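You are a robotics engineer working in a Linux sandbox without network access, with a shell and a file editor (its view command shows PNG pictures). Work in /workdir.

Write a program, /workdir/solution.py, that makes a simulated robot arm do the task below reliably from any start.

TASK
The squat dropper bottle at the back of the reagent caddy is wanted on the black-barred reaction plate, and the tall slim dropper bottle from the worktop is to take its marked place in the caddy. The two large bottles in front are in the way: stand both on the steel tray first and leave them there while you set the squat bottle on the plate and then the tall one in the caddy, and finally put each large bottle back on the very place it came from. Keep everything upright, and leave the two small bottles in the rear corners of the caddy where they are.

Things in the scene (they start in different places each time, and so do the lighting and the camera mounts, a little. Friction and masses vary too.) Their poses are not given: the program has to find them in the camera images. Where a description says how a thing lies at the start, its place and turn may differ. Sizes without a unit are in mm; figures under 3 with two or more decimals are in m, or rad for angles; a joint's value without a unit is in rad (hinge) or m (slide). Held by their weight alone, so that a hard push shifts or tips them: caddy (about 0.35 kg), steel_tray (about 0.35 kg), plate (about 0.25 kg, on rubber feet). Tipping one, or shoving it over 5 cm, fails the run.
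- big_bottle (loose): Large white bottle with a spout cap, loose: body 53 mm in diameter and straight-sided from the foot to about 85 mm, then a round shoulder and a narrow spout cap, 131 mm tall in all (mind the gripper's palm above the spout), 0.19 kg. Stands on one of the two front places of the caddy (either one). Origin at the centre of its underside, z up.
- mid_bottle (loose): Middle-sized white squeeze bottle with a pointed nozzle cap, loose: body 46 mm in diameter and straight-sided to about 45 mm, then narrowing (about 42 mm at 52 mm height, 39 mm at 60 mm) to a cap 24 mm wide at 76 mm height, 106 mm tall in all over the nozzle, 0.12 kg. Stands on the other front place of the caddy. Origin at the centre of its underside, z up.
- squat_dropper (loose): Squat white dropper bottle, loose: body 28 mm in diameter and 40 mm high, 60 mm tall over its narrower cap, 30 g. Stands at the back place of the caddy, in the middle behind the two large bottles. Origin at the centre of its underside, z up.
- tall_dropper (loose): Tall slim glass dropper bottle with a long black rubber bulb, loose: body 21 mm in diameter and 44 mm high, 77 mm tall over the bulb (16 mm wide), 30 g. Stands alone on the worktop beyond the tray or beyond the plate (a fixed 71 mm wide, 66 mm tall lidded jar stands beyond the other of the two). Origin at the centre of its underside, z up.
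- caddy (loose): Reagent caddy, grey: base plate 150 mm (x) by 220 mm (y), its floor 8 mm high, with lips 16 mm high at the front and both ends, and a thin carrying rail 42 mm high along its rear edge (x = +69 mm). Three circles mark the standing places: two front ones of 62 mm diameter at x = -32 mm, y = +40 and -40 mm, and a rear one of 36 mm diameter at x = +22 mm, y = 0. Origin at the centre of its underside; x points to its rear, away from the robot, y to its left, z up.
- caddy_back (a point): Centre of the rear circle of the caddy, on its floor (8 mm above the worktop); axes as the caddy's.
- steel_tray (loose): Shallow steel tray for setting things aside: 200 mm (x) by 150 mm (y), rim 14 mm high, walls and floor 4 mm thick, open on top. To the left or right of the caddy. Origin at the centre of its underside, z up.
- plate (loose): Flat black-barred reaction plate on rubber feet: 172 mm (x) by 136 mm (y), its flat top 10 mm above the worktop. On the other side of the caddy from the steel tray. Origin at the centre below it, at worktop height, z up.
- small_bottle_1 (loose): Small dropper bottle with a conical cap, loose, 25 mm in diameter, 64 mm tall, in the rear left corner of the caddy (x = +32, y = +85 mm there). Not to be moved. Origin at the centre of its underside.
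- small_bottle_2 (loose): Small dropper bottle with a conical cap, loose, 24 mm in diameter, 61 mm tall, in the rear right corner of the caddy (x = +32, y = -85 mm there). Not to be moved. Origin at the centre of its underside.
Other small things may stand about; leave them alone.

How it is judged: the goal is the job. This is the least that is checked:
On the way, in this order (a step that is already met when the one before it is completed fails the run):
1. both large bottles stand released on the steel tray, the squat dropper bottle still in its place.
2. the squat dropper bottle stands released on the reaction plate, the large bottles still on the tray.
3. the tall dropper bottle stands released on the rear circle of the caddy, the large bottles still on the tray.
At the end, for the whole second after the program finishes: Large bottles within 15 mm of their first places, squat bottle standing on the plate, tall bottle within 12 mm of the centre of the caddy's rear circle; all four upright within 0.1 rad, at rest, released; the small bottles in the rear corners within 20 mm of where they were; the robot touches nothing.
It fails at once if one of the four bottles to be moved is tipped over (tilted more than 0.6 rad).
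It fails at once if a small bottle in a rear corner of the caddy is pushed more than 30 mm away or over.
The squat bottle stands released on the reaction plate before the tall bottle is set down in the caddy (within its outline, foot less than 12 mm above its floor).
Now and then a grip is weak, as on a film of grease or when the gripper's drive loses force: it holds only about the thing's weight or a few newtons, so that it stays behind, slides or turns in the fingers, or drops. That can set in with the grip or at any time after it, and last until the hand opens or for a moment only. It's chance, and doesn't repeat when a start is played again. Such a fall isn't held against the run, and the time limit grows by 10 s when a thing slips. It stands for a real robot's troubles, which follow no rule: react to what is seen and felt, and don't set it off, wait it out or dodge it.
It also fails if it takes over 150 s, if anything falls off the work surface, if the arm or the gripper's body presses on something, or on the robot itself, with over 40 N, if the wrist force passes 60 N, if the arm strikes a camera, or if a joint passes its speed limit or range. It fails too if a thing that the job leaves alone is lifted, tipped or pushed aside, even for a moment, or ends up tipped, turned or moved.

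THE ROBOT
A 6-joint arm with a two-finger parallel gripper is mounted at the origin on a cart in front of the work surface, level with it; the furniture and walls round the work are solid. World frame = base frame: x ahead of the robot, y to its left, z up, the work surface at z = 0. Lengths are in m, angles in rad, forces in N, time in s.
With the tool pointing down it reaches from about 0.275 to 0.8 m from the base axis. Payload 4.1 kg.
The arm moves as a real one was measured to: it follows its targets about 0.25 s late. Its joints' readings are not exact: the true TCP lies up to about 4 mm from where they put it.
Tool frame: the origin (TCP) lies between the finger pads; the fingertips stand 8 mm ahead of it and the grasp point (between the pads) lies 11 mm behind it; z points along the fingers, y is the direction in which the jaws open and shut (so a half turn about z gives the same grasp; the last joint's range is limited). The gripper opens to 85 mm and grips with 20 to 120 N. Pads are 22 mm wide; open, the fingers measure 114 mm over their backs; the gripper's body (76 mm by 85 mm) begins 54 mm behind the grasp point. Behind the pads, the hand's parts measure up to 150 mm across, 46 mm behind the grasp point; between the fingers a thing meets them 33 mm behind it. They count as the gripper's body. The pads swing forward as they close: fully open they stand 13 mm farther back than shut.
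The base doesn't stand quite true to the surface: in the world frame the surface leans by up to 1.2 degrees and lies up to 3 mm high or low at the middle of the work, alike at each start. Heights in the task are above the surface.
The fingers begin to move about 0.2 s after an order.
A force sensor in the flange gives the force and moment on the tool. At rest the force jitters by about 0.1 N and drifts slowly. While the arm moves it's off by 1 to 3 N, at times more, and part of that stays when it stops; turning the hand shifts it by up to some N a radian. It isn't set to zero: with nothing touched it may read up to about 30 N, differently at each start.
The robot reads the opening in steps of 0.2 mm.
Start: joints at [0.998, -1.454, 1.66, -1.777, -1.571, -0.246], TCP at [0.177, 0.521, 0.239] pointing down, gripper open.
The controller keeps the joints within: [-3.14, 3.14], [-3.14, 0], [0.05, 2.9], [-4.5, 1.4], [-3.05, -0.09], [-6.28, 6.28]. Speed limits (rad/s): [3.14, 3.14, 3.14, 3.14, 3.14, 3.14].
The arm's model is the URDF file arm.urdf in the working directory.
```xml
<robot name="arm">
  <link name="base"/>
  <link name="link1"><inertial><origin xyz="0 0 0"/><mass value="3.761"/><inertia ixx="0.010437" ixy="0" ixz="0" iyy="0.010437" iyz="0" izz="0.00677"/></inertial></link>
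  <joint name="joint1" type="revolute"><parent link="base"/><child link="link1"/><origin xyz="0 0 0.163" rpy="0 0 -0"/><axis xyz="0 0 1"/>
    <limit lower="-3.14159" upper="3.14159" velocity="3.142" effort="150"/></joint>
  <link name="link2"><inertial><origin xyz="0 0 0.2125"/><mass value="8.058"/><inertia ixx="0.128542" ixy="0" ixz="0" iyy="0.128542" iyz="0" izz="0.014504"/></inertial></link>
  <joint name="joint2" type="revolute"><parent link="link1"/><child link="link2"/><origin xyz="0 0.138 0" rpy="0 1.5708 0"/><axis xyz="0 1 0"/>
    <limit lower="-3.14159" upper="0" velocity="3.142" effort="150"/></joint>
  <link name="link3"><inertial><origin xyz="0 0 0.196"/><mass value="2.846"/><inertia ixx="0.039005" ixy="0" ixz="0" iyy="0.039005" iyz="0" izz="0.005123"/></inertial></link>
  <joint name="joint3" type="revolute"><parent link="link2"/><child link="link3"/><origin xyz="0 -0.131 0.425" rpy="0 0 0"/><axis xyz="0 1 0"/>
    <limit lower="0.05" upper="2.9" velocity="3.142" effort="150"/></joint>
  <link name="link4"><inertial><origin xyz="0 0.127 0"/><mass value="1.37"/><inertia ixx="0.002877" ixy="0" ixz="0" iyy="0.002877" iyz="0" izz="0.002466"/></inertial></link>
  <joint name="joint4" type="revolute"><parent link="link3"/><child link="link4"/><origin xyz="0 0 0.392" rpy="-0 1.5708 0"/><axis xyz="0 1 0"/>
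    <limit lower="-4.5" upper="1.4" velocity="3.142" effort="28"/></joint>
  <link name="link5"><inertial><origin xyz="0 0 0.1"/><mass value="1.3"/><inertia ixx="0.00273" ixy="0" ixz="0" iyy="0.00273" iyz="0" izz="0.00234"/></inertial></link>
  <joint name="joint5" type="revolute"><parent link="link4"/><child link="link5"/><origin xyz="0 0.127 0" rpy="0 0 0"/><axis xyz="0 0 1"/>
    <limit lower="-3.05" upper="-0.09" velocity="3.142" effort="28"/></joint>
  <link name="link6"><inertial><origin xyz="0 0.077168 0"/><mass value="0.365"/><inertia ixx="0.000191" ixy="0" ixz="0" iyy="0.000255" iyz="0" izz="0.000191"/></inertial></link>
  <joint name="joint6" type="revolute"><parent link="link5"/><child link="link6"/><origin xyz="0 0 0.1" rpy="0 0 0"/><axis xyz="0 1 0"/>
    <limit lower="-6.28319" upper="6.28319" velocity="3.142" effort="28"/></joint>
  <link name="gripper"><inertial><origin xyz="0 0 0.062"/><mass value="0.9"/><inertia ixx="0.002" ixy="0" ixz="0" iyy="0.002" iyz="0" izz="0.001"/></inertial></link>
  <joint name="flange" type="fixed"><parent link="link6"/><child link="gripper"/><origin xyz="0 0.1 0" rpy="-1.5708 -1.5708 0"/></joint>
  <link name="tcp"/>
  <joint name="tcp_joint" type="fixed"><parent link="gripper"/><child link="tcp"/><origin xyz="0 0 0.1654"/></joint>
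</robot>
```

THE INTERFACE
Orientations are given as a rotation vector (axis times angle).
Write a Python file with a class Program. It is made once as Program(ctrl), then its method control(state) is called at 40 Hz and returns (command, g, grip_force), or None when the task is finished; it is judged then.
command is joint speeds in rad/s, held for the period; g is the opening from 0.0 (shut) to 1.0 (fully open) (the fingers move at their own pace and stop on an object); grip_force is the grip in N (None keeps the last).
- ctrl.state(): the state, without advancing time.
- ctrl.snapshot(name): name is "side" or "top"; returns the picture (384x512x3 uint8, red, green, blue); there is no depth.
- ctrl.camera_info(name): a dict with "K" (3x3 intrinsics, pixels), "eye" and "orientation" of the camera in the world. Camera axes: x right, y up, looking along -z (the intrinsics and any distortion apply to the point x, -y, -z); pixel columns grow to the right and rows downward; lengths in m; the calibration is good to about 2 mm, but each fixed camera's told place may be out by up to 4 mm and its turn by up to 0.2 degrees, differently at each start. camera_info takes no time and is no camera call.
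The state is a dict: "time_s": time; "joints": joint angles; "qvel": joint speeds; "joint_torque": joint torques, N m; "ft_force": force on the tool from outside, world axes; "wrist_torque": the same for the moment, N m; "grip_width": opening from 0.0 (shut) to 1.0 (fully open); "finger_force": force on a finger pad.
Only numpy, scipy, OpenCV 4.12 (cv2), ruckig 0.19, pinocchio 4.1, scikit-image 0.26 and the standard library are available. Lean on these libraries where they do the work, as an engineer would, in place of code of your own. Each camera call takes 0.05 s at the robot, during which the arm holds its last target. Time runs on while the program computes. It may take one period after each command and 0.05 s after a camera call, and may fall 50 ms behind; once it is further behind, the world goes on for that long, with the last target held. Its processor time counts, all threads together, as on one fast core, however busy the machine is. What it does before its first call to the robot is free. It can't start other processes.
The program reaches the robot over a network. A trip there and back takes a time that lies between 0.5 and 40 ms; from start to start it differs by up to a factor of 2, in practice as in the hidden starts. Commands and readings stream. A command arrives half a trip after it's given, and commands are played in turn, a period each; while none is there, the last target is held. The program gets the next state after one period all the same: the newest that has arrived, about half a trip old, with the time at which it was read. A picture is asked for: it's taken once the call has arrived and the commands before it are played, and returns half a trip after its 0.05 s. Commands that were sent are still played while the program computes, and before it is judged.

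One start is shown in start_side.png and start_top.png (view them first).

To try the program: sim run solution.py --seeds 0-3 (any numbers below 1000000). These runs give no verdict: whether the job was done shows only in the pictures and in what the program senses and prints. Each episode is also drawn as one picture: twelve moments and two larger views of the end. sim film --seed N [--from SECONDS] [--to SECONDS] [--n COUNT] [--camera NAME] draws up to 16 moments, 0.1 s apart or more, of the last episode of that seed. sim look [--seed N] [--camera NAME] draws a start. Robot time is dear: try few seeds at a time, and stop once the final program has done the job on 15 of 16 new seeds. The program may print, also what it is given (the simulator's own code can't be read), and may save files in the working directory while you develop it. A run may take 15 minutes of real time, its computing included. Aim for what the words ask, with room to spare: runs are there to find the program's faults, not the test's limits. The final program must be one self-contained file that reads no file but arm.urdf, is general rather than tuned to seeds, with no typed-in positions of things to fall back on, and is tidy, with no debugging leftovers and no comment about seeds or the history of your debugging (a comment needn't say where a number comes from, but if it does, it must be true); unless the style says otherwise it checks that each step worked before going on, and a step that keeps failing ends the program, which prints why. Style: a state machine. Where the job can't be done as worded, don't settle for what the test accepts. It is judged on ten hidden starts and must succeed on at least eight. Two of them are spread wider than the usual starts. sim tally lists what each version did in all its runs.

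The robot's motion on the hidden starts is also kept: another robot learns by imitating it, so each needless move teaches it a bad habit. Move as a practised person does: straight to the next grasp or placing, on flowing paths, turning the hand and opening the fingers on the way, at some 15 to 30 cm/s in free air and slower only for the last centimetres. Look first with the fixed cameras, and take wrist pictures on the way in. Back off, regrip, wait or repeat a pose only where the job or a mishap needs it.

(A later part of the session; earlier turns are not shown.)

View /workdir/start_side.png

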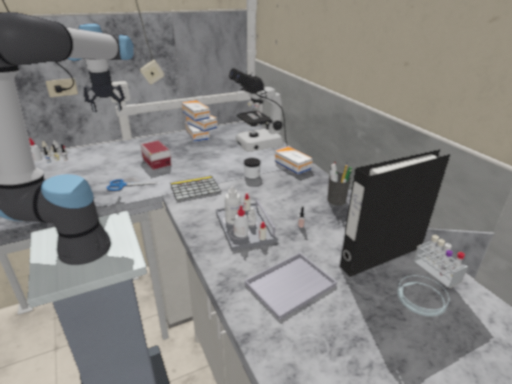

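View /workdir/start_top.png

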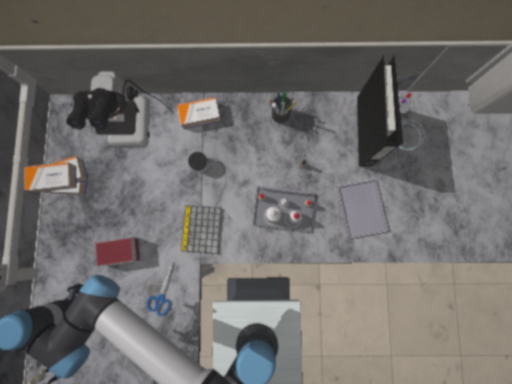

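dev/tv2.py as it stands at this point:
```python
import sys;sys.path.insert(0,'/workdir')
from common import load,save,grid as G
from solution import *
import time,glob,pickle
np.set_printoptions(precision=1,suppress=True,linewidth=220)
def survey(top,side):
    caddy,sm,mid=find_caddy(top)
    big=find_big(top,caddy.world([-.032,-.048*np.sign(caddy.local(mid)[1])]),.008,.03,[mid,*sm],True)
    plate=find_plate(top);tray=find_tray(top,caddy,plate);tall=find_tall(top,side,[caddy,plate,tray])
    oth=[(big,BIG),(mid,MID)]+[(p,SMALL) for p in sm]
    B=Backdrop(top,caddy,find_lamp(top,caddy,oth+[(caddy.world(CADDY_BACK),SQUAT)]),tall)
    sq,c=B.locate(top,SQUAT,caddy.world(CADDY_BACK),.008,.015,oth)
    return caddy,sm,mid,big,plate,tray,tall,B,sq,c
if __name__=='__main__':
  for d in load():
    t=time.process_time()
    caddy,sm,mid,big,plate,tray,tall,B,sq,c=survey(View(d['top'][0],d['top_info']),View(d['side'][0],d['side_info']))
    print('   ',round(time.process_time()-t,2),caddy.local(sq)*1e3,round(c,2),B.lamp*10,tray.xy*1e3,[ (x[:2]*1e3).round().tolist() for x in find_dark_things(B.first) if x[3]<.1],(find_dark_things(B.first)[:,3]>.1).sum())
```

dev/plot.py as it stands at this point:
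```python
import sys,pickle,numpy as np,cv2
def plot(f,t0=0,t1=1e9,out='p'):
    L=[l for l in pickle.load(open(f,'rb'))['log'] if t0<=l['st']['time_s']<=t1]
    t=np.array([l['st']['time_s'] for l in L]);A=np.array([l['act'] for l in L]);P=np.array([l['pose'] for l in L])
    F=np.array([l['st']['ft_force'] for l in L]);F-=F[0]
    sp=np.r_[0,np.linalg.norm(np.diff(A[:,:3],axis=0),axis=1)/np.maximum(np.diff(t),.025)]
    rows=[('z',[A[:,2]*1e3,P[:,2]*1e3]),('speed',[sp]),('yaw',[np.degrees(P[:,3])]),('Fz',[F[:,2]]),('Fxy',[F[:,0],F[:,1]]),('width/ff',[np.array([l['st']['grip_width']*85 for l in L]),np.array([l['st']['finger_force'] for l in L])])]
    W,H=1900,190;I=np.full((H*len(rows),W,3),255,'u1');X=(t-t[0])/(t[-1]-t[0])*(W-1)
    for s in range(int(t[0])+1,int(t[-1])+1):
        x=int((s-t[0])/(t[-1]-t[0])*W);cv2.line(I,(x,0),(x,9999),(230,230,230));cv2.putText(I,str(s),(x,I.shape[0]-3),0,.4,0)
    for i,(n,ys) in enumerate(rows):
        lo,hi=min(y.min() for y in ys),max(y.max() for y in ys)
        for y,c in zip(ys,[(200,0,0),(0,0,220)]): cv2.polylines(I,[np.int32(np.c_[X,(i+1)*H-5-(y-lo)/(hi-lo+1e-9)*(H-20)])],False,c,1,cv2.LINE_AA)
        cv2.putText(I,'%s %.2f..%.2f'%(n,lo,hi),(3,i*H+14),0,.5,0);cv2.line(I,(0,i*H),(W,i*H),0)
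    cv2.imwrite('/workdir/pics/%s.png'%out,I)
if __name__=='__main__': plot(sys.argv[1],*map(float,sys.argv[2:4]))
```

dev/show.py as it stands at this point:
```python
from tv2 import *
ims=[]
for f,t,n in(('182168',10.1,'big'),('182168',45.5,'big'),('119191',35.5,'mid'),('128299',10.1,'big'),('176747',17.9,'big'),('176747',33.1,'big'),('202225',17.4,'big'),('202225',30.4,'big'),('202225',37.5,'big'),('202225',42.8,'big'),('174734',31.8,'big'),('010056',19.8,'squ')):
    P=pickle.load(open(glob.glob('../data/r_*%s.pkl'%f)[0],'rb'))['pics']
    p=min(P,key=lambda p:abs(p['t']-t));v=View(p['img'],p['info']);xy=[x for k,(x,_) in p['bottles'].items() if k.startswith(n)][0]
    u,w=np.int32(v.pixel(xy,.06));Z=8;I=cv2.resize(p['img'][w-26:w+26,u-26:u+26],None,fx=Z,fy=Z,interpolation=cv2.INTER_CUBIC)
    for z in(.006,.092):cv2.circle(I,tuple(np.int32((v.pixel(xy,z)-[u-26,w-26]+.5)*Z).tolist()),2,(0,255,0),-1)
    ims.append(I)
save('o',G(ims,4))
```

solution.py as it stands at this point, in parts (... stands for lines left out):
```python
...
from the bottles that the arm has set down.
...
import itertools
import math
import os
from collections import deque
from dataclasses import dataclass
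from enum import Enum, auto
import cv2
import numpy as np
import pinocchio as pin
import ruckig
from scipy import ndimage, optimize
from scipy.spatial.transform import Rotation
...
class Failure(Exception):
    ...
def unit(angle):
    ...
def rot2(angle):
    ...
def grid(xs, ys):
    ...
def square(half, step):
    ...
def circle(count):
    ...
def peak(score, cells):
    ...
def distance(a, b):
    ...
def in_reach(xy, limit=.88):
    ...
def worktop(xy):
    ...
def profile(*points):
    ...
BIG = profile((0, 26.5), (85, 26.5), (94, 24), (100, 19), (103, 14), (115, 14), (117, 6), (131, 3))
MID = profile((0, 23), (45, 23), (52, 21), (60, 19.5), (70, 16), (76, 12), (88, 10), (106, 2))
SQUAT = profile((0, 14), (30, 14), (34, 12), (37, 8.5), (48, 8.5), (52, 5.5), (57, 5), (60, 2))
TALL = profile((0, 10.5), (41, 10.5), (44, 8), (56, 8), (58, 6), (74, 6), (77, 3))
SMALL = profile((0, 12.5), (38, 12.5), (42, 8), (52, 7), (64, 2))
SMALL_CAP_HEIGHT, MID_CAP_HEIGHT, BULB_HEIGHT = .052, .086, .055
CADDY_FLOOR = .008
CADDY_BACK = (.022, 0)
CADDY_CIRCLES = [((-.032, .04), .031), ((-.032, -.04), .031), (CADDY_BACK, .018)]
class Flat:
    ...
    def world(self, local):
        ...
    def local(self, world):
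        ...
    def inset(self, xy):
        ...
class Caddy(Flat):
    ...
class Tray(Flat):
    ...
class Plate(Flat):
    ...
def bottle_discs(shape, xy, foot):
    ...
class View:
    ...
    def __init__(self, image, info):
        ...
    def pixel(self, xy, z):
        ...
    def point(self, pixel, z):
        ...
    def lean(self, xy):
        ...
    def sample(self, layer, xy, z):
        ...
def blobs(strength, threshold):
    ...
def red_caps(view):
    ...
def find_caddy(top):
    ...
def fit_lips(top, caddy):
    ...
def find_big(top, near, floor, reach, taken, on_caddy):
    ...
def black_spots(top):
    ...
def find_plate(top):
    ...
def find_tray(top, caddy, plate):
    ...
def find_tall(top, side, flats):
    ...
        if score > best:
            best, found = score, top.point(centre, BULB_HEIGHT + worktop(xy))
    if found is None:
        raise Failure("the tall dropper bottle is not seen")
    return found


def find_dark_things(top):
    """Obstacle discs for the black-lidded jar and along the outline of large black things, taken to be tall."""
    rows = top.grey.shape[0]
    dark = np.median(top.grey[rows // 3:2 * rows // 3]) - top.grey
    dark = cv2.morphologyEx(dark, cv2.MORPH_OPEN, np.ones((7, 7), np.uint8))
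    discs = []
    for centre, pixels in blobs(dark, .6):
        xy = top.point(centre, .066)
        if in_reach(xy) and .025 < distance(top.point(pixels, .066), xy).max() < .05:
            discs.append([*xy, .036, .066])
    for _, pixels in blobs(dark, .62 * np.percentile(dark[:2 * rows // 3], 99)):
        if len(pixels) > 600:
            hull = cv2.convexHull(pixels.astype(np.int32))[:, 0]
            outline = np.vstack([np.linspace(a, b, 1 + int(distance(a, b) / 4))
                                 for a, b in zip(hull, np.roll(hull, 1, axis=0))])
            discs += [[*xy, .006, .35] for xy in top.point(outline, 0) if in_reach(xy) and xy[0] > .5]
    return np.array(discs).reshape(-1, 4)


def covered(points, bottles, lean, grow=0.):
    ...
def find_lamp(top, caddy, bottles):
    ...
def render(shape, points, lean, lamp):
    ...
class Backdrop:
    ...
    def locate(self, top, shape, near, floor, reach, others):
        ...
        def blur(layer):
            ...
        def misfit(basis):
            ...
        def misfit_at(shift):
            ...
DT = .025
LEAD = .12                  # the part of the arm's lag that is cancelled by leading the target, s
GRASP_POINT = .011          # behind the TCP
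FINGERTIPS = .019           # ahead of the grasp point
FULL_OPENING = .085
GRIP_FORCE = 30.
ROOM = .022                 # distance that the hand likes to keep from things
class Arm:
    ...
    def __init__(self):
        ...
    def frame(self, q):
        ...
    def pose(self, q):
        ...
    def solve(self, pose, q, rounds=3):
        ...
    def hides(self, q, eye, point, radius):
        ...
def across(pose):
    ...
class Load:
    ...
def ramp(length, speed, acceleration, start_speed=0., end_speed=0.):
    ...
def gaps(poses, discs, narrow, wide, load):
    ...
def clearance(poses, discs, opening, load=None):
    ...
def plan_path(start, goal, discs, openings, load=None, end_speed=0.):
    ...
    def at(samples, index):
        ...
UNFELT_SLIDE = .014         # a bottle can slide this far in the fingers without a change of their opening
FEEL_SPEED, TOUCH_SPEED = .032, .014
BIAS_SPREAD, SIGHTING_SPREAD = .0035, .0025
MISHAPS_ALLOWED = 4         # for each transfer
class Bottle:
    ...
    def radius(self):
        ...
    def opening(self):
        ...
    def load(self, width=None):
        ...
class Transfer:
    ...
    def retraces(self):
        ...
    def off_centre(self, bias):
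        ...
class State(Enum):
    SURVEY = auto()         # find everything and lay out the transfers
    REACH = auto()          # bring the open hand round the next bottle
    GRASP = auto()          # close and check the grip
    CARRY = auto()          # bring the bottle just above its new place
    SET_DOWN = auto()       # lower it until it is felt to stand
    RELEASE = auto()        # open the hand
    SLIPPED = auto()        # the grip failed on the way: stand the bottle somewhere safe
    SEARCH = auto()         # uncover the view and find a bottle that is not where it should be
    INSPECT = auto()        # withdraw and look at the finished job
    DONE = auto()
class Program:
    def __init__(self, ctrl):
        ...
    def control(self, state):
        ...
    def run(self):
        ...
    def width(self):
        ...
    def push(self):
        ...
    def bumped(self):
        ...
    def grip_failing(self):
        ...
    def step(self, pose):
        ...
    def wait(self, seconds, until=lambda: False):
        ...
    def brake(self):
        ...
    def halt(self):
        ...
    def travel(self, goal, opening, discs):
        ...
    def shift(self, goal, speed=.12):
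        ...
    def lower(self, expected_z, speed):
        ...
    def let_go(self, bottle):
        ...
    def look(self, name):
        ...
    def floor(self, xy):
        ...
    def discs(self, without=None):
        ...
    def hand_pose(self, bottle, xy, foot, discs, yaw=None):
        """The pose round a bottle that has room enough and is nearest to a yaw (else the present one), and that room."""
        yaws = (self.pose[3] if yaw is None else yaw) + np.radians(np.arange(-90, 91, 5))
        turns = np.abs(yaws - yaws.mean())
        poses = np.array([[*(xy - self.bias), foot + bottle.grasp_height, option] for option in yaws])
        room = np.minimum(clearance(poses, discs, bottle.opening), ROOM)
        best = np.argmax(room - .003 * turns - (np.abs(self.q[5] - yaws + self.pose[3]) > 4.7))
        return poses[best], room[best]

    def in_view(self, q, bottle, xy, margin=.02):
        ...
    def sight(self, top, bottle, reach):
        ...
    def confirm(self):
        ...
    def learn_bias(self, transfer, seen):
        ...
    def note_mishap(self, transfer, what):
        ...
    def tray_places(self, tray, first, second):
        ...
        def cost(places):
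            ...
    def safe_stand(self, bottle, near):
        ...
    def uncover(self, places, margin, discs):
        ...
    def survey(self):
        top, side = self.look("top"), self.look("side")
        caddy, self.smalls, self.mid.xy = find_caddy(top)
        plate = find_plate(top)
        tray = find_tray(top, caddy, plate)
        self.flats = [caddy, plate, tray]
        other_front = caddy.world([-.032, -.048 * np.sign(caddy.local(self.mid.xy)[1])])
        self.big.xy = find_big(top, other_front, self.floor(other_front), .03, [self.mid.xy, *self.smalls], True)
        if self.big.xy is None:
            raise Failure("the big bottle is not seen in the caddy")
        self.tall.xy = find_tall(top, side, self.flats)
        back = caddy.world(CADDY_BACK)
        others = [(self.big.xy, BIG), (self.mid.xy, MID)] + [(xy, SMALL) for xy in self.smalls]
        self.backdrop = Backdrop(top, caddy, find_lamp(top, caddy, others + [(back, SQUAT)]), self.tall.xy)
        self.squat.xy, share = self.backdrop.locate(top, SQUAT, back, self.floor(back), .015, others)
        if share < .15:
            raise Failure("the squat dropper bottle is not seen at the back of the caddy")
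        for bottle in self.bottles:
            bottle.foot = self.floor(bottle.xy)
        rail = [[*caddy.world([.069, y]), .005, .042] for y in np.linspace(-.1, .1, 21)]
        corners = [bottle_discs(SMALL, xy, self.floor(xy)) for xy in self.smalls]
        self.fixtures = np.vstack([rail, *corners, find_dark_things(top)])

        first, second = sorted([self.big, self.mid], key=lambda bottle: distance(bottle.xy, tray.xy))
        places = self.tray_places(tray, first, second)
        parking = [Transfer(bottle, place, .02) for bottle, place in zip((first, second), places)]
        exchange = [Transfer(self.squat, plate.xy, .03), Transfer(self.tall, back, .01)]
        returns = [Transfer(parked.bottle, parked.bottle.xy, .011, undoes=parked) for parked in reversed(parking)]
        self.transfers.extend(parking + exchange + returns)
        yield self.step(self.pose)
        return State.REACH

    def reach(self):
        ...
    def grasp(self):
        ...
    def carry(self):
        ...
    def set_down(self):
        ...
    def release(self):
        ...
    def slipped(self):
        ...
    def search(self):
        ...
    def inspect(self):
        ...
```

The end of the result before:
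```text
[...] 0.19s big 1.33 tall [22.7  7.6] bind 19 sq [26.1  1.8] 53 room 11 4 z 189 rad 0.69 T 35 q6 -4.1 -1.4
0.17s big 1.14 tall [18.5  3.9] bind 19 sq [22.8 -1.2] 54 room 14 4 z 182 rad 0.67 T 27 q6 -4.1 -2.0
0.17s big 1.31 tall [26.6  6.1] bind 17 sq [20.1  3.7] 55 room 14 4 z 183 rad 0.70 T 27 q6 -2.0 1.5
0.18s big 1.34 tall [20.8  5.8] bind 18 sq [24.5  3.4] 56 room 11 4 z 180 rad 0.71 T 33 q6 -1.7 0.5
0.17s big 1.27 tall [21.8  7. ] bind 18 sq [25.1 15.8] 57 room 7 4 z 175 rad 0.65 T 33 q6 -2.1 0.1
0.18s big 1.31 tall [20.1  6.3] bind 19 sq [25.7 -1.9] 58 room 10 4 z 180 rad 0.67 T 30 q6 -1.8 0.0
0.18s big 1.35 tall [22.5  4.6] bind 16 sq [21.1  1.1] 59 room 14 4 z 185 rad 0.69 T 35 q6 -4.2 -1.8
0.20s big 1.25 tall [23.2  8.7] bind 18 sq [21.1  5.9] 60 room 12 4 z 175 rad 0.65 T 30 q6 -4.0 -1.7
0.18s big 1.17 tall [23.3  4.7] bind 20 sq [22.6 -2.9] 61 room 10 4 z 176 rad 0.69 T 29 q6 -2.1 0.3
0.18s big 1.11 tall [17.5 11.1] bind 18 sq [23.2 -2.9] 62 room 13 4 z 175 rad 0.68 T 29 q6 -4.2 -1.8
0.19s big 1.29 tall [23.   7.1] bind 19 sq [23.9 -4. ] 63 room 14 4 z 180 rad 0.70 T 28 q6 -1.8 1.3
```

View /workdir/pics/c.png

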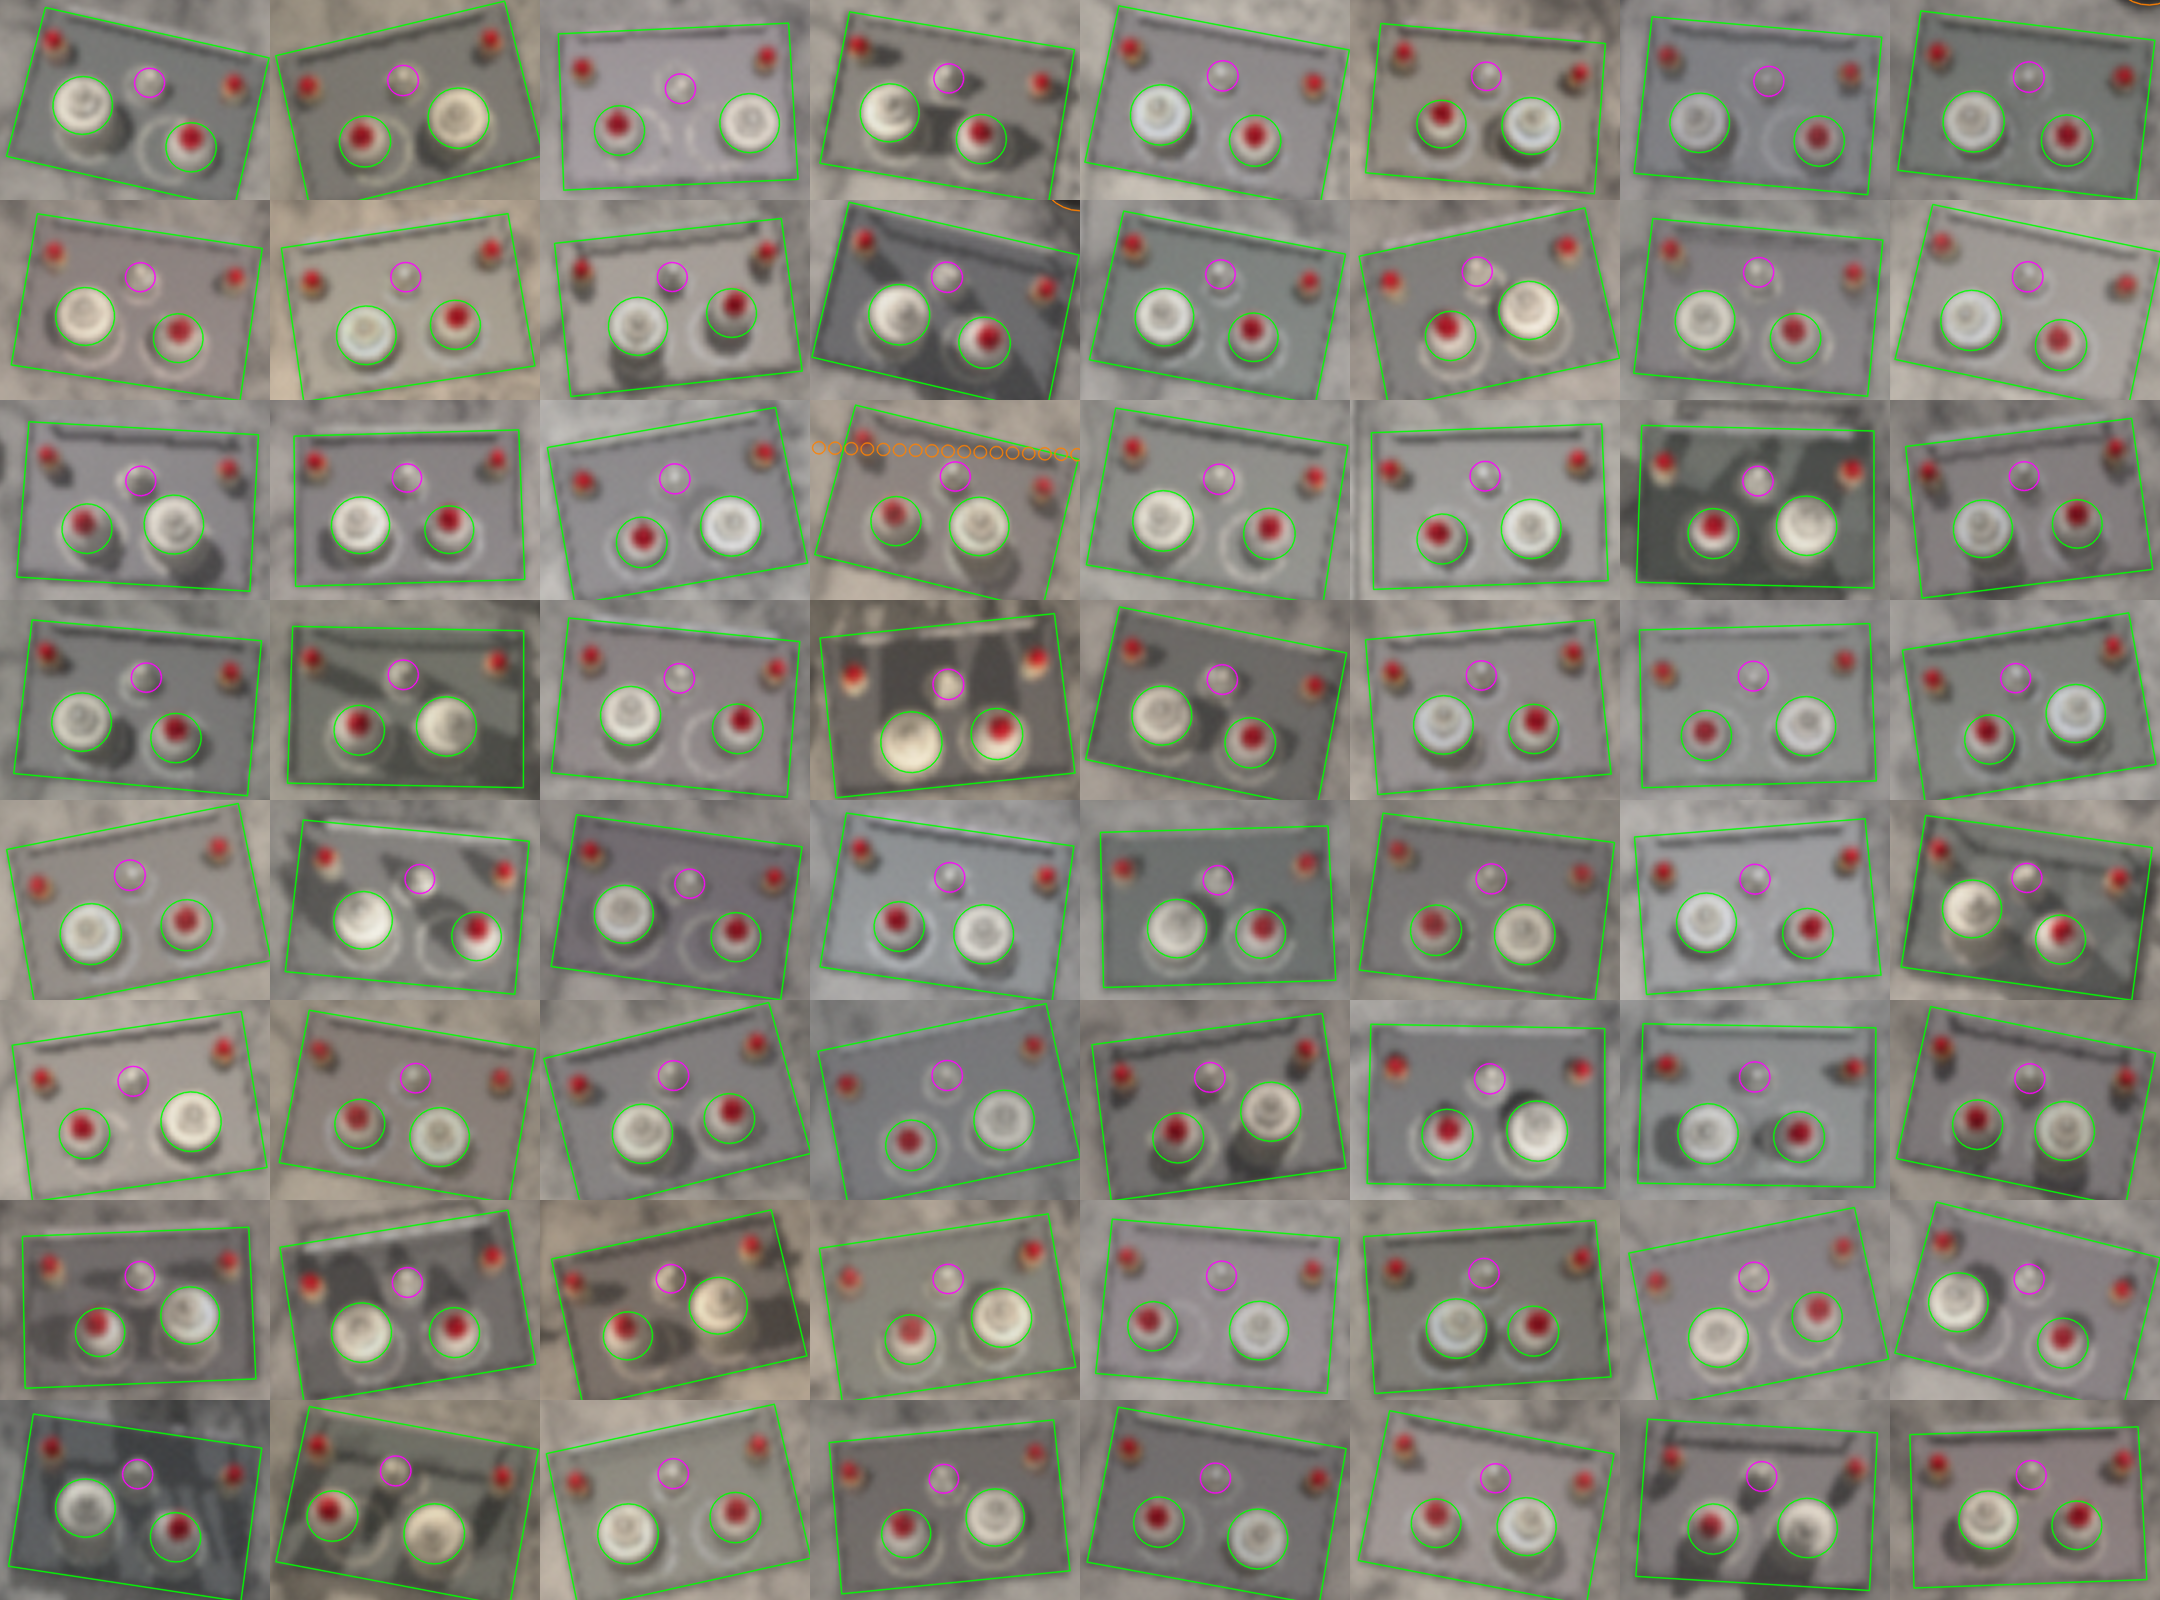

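```bash
cd /workdir; python3 - <<'E'
s=open('solution.py').read()
def rep(a,b,n=1):
    global s
    assert s.count(a)==n,(a,s.count(a)); s=s.replace(a,b)
def between(a,b,new):
    global s
    i=s.index(a);j=s.index(b,i); s=s[:i]+new+s[j:]
between("    for _, pixels in blobs(dark, .62","    return np.array(discs)",'''    black = np.uint8(dark > .68 * np.percentile(dark[:2 * rows // 3], 99))
    for outline in cv2.findContours(black, cv2.RETR_EXTERNAL, cv2.CHAIN_APPROX_NONE)[0]:
        if cv2.contourArea(outline) > 1000:
            foot = top.point(outline[::4, 0], 0)
            discs += [[*xy, .006, .35] for xy in foot[in_reach(foot)] if xy[0] > .5 and caddy.inset(xy) < -.03]
''')
rep("def find_dark_things(top):","def find_dark_things(top, caddy):");rep("find_dark_things(top)]","find_dark_things(top, caddy)]")
rep("self.floor(back), .015, others)","self.floor(back), .021, others)")
rep('''        best = np.argmax(room - .003 * turns - (np.abs(self.q[5] - yaws + self.pose[3]) > 4.7))
''','''        wound_up = np.abs(self.q[5] - yaws + self.pose[3]) > 5.5
        best = np.argmin(.02 * np.exp(-room / .01) + .003 * turns + wound_up)
''')
open('solution.py','w').write(s)
E
cd dev; python3 off.py 0 64 | awk '{$1="";print}' | sed 's/.*bind/bind/' | paste - - ; 
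cat > inj.py <<'E'

_L = Program
class Program(_L):
    def control(s, st):
        r=super().control(st)
        if r is None: return r
        n=6-len(s.transfers);d=s.__dict__.setdefault('_d',{})
        if n in INJ and s.phase.name=='CARRY' and n not in d: d[n]=[0,s.width]
        if n in d:
            d[n][0]+=1;a,b=INJ[n]
            if s.opening>0: d[n][0]=999
            if a<=d[n][0]<a+b: return r[0],(d[n][1]+.0025)/.085,r[2]
        return r
E
cd ..; mk(){ (cat solution.py dev/logger.py; echo "INJ=$2"; cat dev/inj.py) > dev/$1.py; }
mk i1 "{0:(0,6),1:(0,6),2:(0,5),3:(0,5),4:(0,80),5:(0,80)}"; mk i2 "{0:(28,3),1:(28,3),2:(30,3),3:(25,3),4:(55,4),5:(50,4)}"
sim run dev/i1.py --seeds 20 | grep -v drawn; sim run dev/i2.py --seeds 21-22 | grep -v drawn
```

```text
bind 15 sq [18.5 -7. ] 0 room 7 4 z 183 rad 0.72 T 27 q6 -2.2 0.0	bind 16 sq [19.8 -0.5] 1 room 13 4 z 176 rad 0.67 T 29 q6 -4.2 -1.8
bind 14 sq [11.9 -3.7] 2 room 14 4 z 176 rad 0.70 T 28 q6 -1.4 0.6	bind 14 sq [21.4 2.9] 3 room 14 4 z 195 rad 0.69 T 24 q6 -4.6 -1.5
bind 14 sq [24.2 -0.5] 4 room 12 4 z 183 rad 0.67 T 26 q6 -2.0 0.5	bind 15 sq [23.6 3.2] 5 room 9 4 z 181 rad 0.72 T 32 q6 -3.7 -1.2
bind 14 sq [19.6 -9.2] 6 room 10 4 z 181 rad 0.71 T 28 q6 -1.4 0.8	bind 16 sq [21.9 1. ] 7 room 12 4 z 195 rad 0.67 T 27 q6 -2.1 0.6
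bind 14 sq [22.8 1.2] 8 room 12 4 z 195 rad 0.64 T 26 q6 -2.1 1.5	bind 14 sq [23.7 -2.2] 9 room 9 4 z 180 rad 0.65 T 29 q6 -3.9 -1.4
bind 14 sq [23.3 2.9] 10 room 14 4 z 181 rad 0.71 T 32 q6 -4.0 -1.4	bind 15 sq [21.6 6.1] 11 room 9 4 z 181 rad 0.70 T 34 q6 -1.9 0.5
bind 14 sq [25.8 1.7] 12 room 13 4 z 183 rad 0.71 T 28 q6 -4.7 -1.5	bind 15 sq [28.7 2.8] 13 room 8 4 z 182 rad 0.70 T 27 q6 -1.9 1.2
bind 14 sq [25.7 2.5] 14 room 9 4 z 195 rad 0.72 T 25 q6 -3.3 -1.6	bind 16 sq [22.1 4.1] 15 room 11 4 z 181 rad 0.69 T 26 q6 -3.5 -1.2
bind 16 sq [19.2 -2.3] 16 room 11 4 z 182 rad 0.68 T 28 q6 -2.0 0.2	bind 15 sq [22. -0.] 17 room 14 4 z 183 rad 0.72 T 30 q6 -4.8 -1.7
bind 15 sq [20.8 -0.8] 18 room 12 4 z 194 rad 0.67 T 27 q6 -2.2 -0.1	bind 16 sq [24.4 -1.5] 19 room 11 4 z 182 rad 0.71 T 28 q6 -1.5 0.3
bind 16 sq [19.7 1.6] 20 room 10 4 z 189 rad 0.70 T 32 q6 -3.6 -1.0	bind 16 sq [24. 1.] 21 room 14 4 z 176 rad 0.71 T 28 q6 -3.9 -1.7
bind 14 sq [18. -0.] 22 room 13 4 z 181 rad 0.66 T 30 q6 -3.8 -1.5	bind 14 sq [24. -0.2] 23 room 14 4 z 185 rad 0.69 T 31 q6 -2.6 -0.0
bind 14 sq [23.4 -5.9] 24 room 7 4 z 185 rad 0.66 T 34 q6 -2.4 -0.1	bind 16 sq [26. 4.] 25 room 14 4 z 182 rad 0.69 T 29 q6 -1.9 0.3
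bind 14 sq [19.9 0.8] 26 room 12 4 z 179 rad 0.68 T 28 q6 -3.7 -1.5	bind 14 sq [14.8 -2.5] 27 room 11 4 z 181 rad 0.68 T 33 q6 -2.1 0.3
bind 14 sq [21. -0.2] 28 room 13 4 z 180 rad 0.71 T 31 q6 -1.7 0.4	bind 16 sq [24.4 3.8] 29 room 10 4 z 180 rad 0.69 T 28 q6 -3.9 -1.4
bind 13 sq [24.2 2.9] 30 room 12 4 z 176 rad 0.63 T 26 q6 -4.1 -1.8	bind 14 sq [23.1 6.9] 31 room 7 4 z 177 rad 0.66 T 26 q6 -2.2 -0.2
bind 13 sq [24.4 1.5] 32 room 10 4 z 183 rad 0.70 T 32 q6 -4.3 -1.9	bind 15 sq [22.7 -9. ] 33 room 10 4 z 182 rad 0.67 T 33 q6 -2.7 0.2
bind 15 sq [18.2 -9.6] 34 room 10 4 z 183 rad 0.63 T 31 q6 -3.7 -1.5	bind 14 sq [22.8 1.2] 35 room 14 4 z 182 rad 0.68 T 29 q6 -3.7 -1.2
bind 13 sq [20. -0.9] 36 room 12 4 z 182 rad 0.66 T 29 q6 -5.0 -1.9	bind 14 sq [21.2 -1.1] 37 room 12 4 z 182 rad 0.60 T 27 q6 -1.6 0.4
bind 14 sq [21.1 1.1] 38 room 13 4 z 182 rad 0.70 T 30 q6 -3.9 -1.2	bind 16 sq [21.5 4. ] 39 room 13 4 z 182 rad 0.69 T 31 q6 -2.2 0.5
bind 14 sq [19.2 1.4] 40 room 12 4 z 195 rad 0.69 T 30 q6 -4.8 -1.1	bind 16 sq [22.6 -3.9] 41 room 8 4 z 176 rad 0.69 T 28 q6 -2.1 0.4
bind 14 sq [24.7 -1.7] 42 room 10 4 z 179 rad 0.71 T 26 q6 -2.1 -0.3	bind 14 sq [23.2 -4.3] 43 room 11 4 z 182 rad 0.68 T 28 q6 -5.2 -1.4
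bind 15 sq [22.7 3.9] 44 room 8 4 z 176 rad 0.69 T 28 q6 -3.9 -2.0	bind 14 sq [21. -1.] 45 room 11 4 z 181 rad 0.68 T 33 q6 -2.0 0.3
bind 16 sq [22.9 3. ] 46 room 8 4 z 181 rad 0.64 T 27 q6 -1.8 0.1	bind 15 sq [21.6 2. ] 47 room 14 4 z 182 rad 0.68 T 30 q6 -1.7 1.4
bind 16 sq [23.9 -4. ] 48 room 12 4 z 177 rad 0.71 T 30 q6 -2.3 1.3	bind 14 sq [17.3 -3.1] 49 room 10 4 z 183 rad 0.71 T 25 q6 -2.0 -0.1
bind 15 sq [22.5 1.9] 50 room 11 4 z 182 rad 0.69 T 27 q6 -4.9 -1.7	bind 14 sq [20.6 -2.8] 51 room 9 4 z 181 rad 0.70 T 33 q6 -3.9 -1.4
bind 15 sq [24.1 -1.9] 52 room 14 4 z 182 rad 0.62 T 24 q6 -2.0 0.3	bind 15 sq [26.1 1.8] 53 room 11 4 z 189 rad 0.69 T 35 q6 -4.1 -1.4
bind 15 sq [22.8 -1.2] 54 room 14 4 z 182 rad 0.67 T 27 q6 -4.1 -2.0	bind 14 sq [20.1 3.7] 55 room 14 4 z 183 rad 0.70 T 27 q6 -2.0 1.5
bind 15 sq [24.5 3.4] 56 room 11 4 z 180 rad 0.71 T 33 q6 -1.8 0.6	bind 15 sq [21.5 19.2] 57 room 7 4 z 175 rad 0.65 T 33 q6 -2.1 0.1
bind 15 sq [25.7 -1.9] 58 room 10 4 z 180 rad 0.67 T 30 q6 -4.0 -1.4	bind 14 sq [21.1 1.1] 59 room 14 4 z 185 rad 0.69 T 35 q6 -4.0 -1.8
bind 15 sq [21.1 5.9] 60 room 12 4 z 175 rad 0.65 T 30 q6 -2.3 0.6	bind 17 sq [22.6 -2.9] 61 room 10 4 z 176 rad 0.69 T 29 q6 -2.1 0.3
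bind 16 sq [23.2 -2.9] 62 room 13 4 z 175 rad 0.68 T 29 q6 -2.4 1.3	bind 15 sq [23.9 -4. ] 63 room 14 4 z 180 rad 0.70 T 28 q6 -1.8 0.4
seed 20: ran (44.73 s, 0.14 s of it while the program computed)
  peaks (forces smoothed over 0.04 s; joint_speed as a share of its limit): {'wrist_N': 41.26, 'joint_speed': 0.41}
  printed:
    4.2 s: the big bottle is slipping
    11 big None; 11.9 s: the mid bottle is slipping
    13 big None; 14 big None; 19 big [-3.  1.]; 19 mid [3. 0.]; 27 squ [ 3. -3.]; 29 tal [ 1. 13.]; 29.1 s: the tall dropper bottle stands off its place
    37 tal [-9. -1.]; 37.5 s: the mid bottle is slipping
    40.9 s: the fingers closed to 1 mm, which is not the mid bottle
    43 mid None; 43 mid None; 43 mid None; Stopped in state SEARCH: the mid bottle is not seen standing; it has probably fallen over
    /workdir/data/r_1799216859115.pkl t 43.425 bias [-0.6 -2.2] touch [8.9, 0.3, 12.9, 0.0, 6.8, 5.6, -0.0, -6.3]
1 run
seed 21: ran (31.33 s, 0.3 s of it while the program computed)
  peaks (forces smoothed over 0.04 s; joint_speed as a share of its limit): {'wrist_N': 11.61, 'joint_speed': 0.35}
  printed:
    5.2 s: the mid bottle is slipping
    10 mid [ 0. -0.]; 11.5 s: the big bottle is slipping
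    14 big None; 14 big None; 14 big [ 27. -71.]; 16.4 s: the fingers closed to 1 mm, which is not the big bottle
    19 big [-4. -3.]; 20.9 s: the fingers closed to 1 mm, which is not the big bottle
    23 big [-2. -1.]; 25.4 s: the fingers closed to 1 mm, which is not the big bottle
    28 big [-1.  1.]; 29.9 s: the fingers closed to 1 mm, which is not the big bottle
    Stopped in state GRASP: moving the big bottle keeps failing; last of all, the fingers closed to 1 mm, which is not the big bottle
    /workdir/data/r_1799216896531.pkl t 30.0333 bias [ 0.3 -0. ] touch [0.6]
seed 22: ran (27.08 s, 2.6 s of it while the program computed)
  peaks (forces smoothed over 0.04 s; joint_speed as a share of its limit): {'wrist_N': 19.34, 'joint_speed': 0.25}
  printed:
    5.0 s: the mid bottle is slipping
    9 mid [-2. -2.]; 10.8 s: the big bottle is slipping
    13 big None; 13 big [ -8. -18.]; 20 big [-2.  1.]; 21.7 s: the squat dropper bottle is slipping
    23 squ None; 23 squ None; 23 squ None; Stopped in state SEARCH: the squat dropper bottle is not seen standing; it has probably fallen over
    /workdir/data/r_1799216896936.pkl t 25.7833 bias [-2.1  0.5] touch [0.2, -0.1]
2 run
```

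```bash
cd /workdir/dev; cat > pics.py <<'E'
from tv2 import *
ims=[]
for f in sys.argv[1:]:
    P=pickle.load(open(glob.glob('../data/r_*%s.pkl'%f)[0],'rb'))['pics']
    for p in [p for p in P[2:] if p['name']=='top']:
        I=cv2.resize(p['img'][120:250,150:380],None,fx=2,fy=2,interpolation=cv2.INTER_CUBIC);cv2.putText(I,'%s %.1f %s'%(f,p['t'],p['phase']),(3,14),0,.5,(255,255,0));ims.append(I)
save('o',G(ims,4))
E
python3 pics.py 859115 896531 896936; python3 plot.py ../data/r_1799216859115.pkl
```

View /workdir/pics/o.png

View /workdir/pics/p.png

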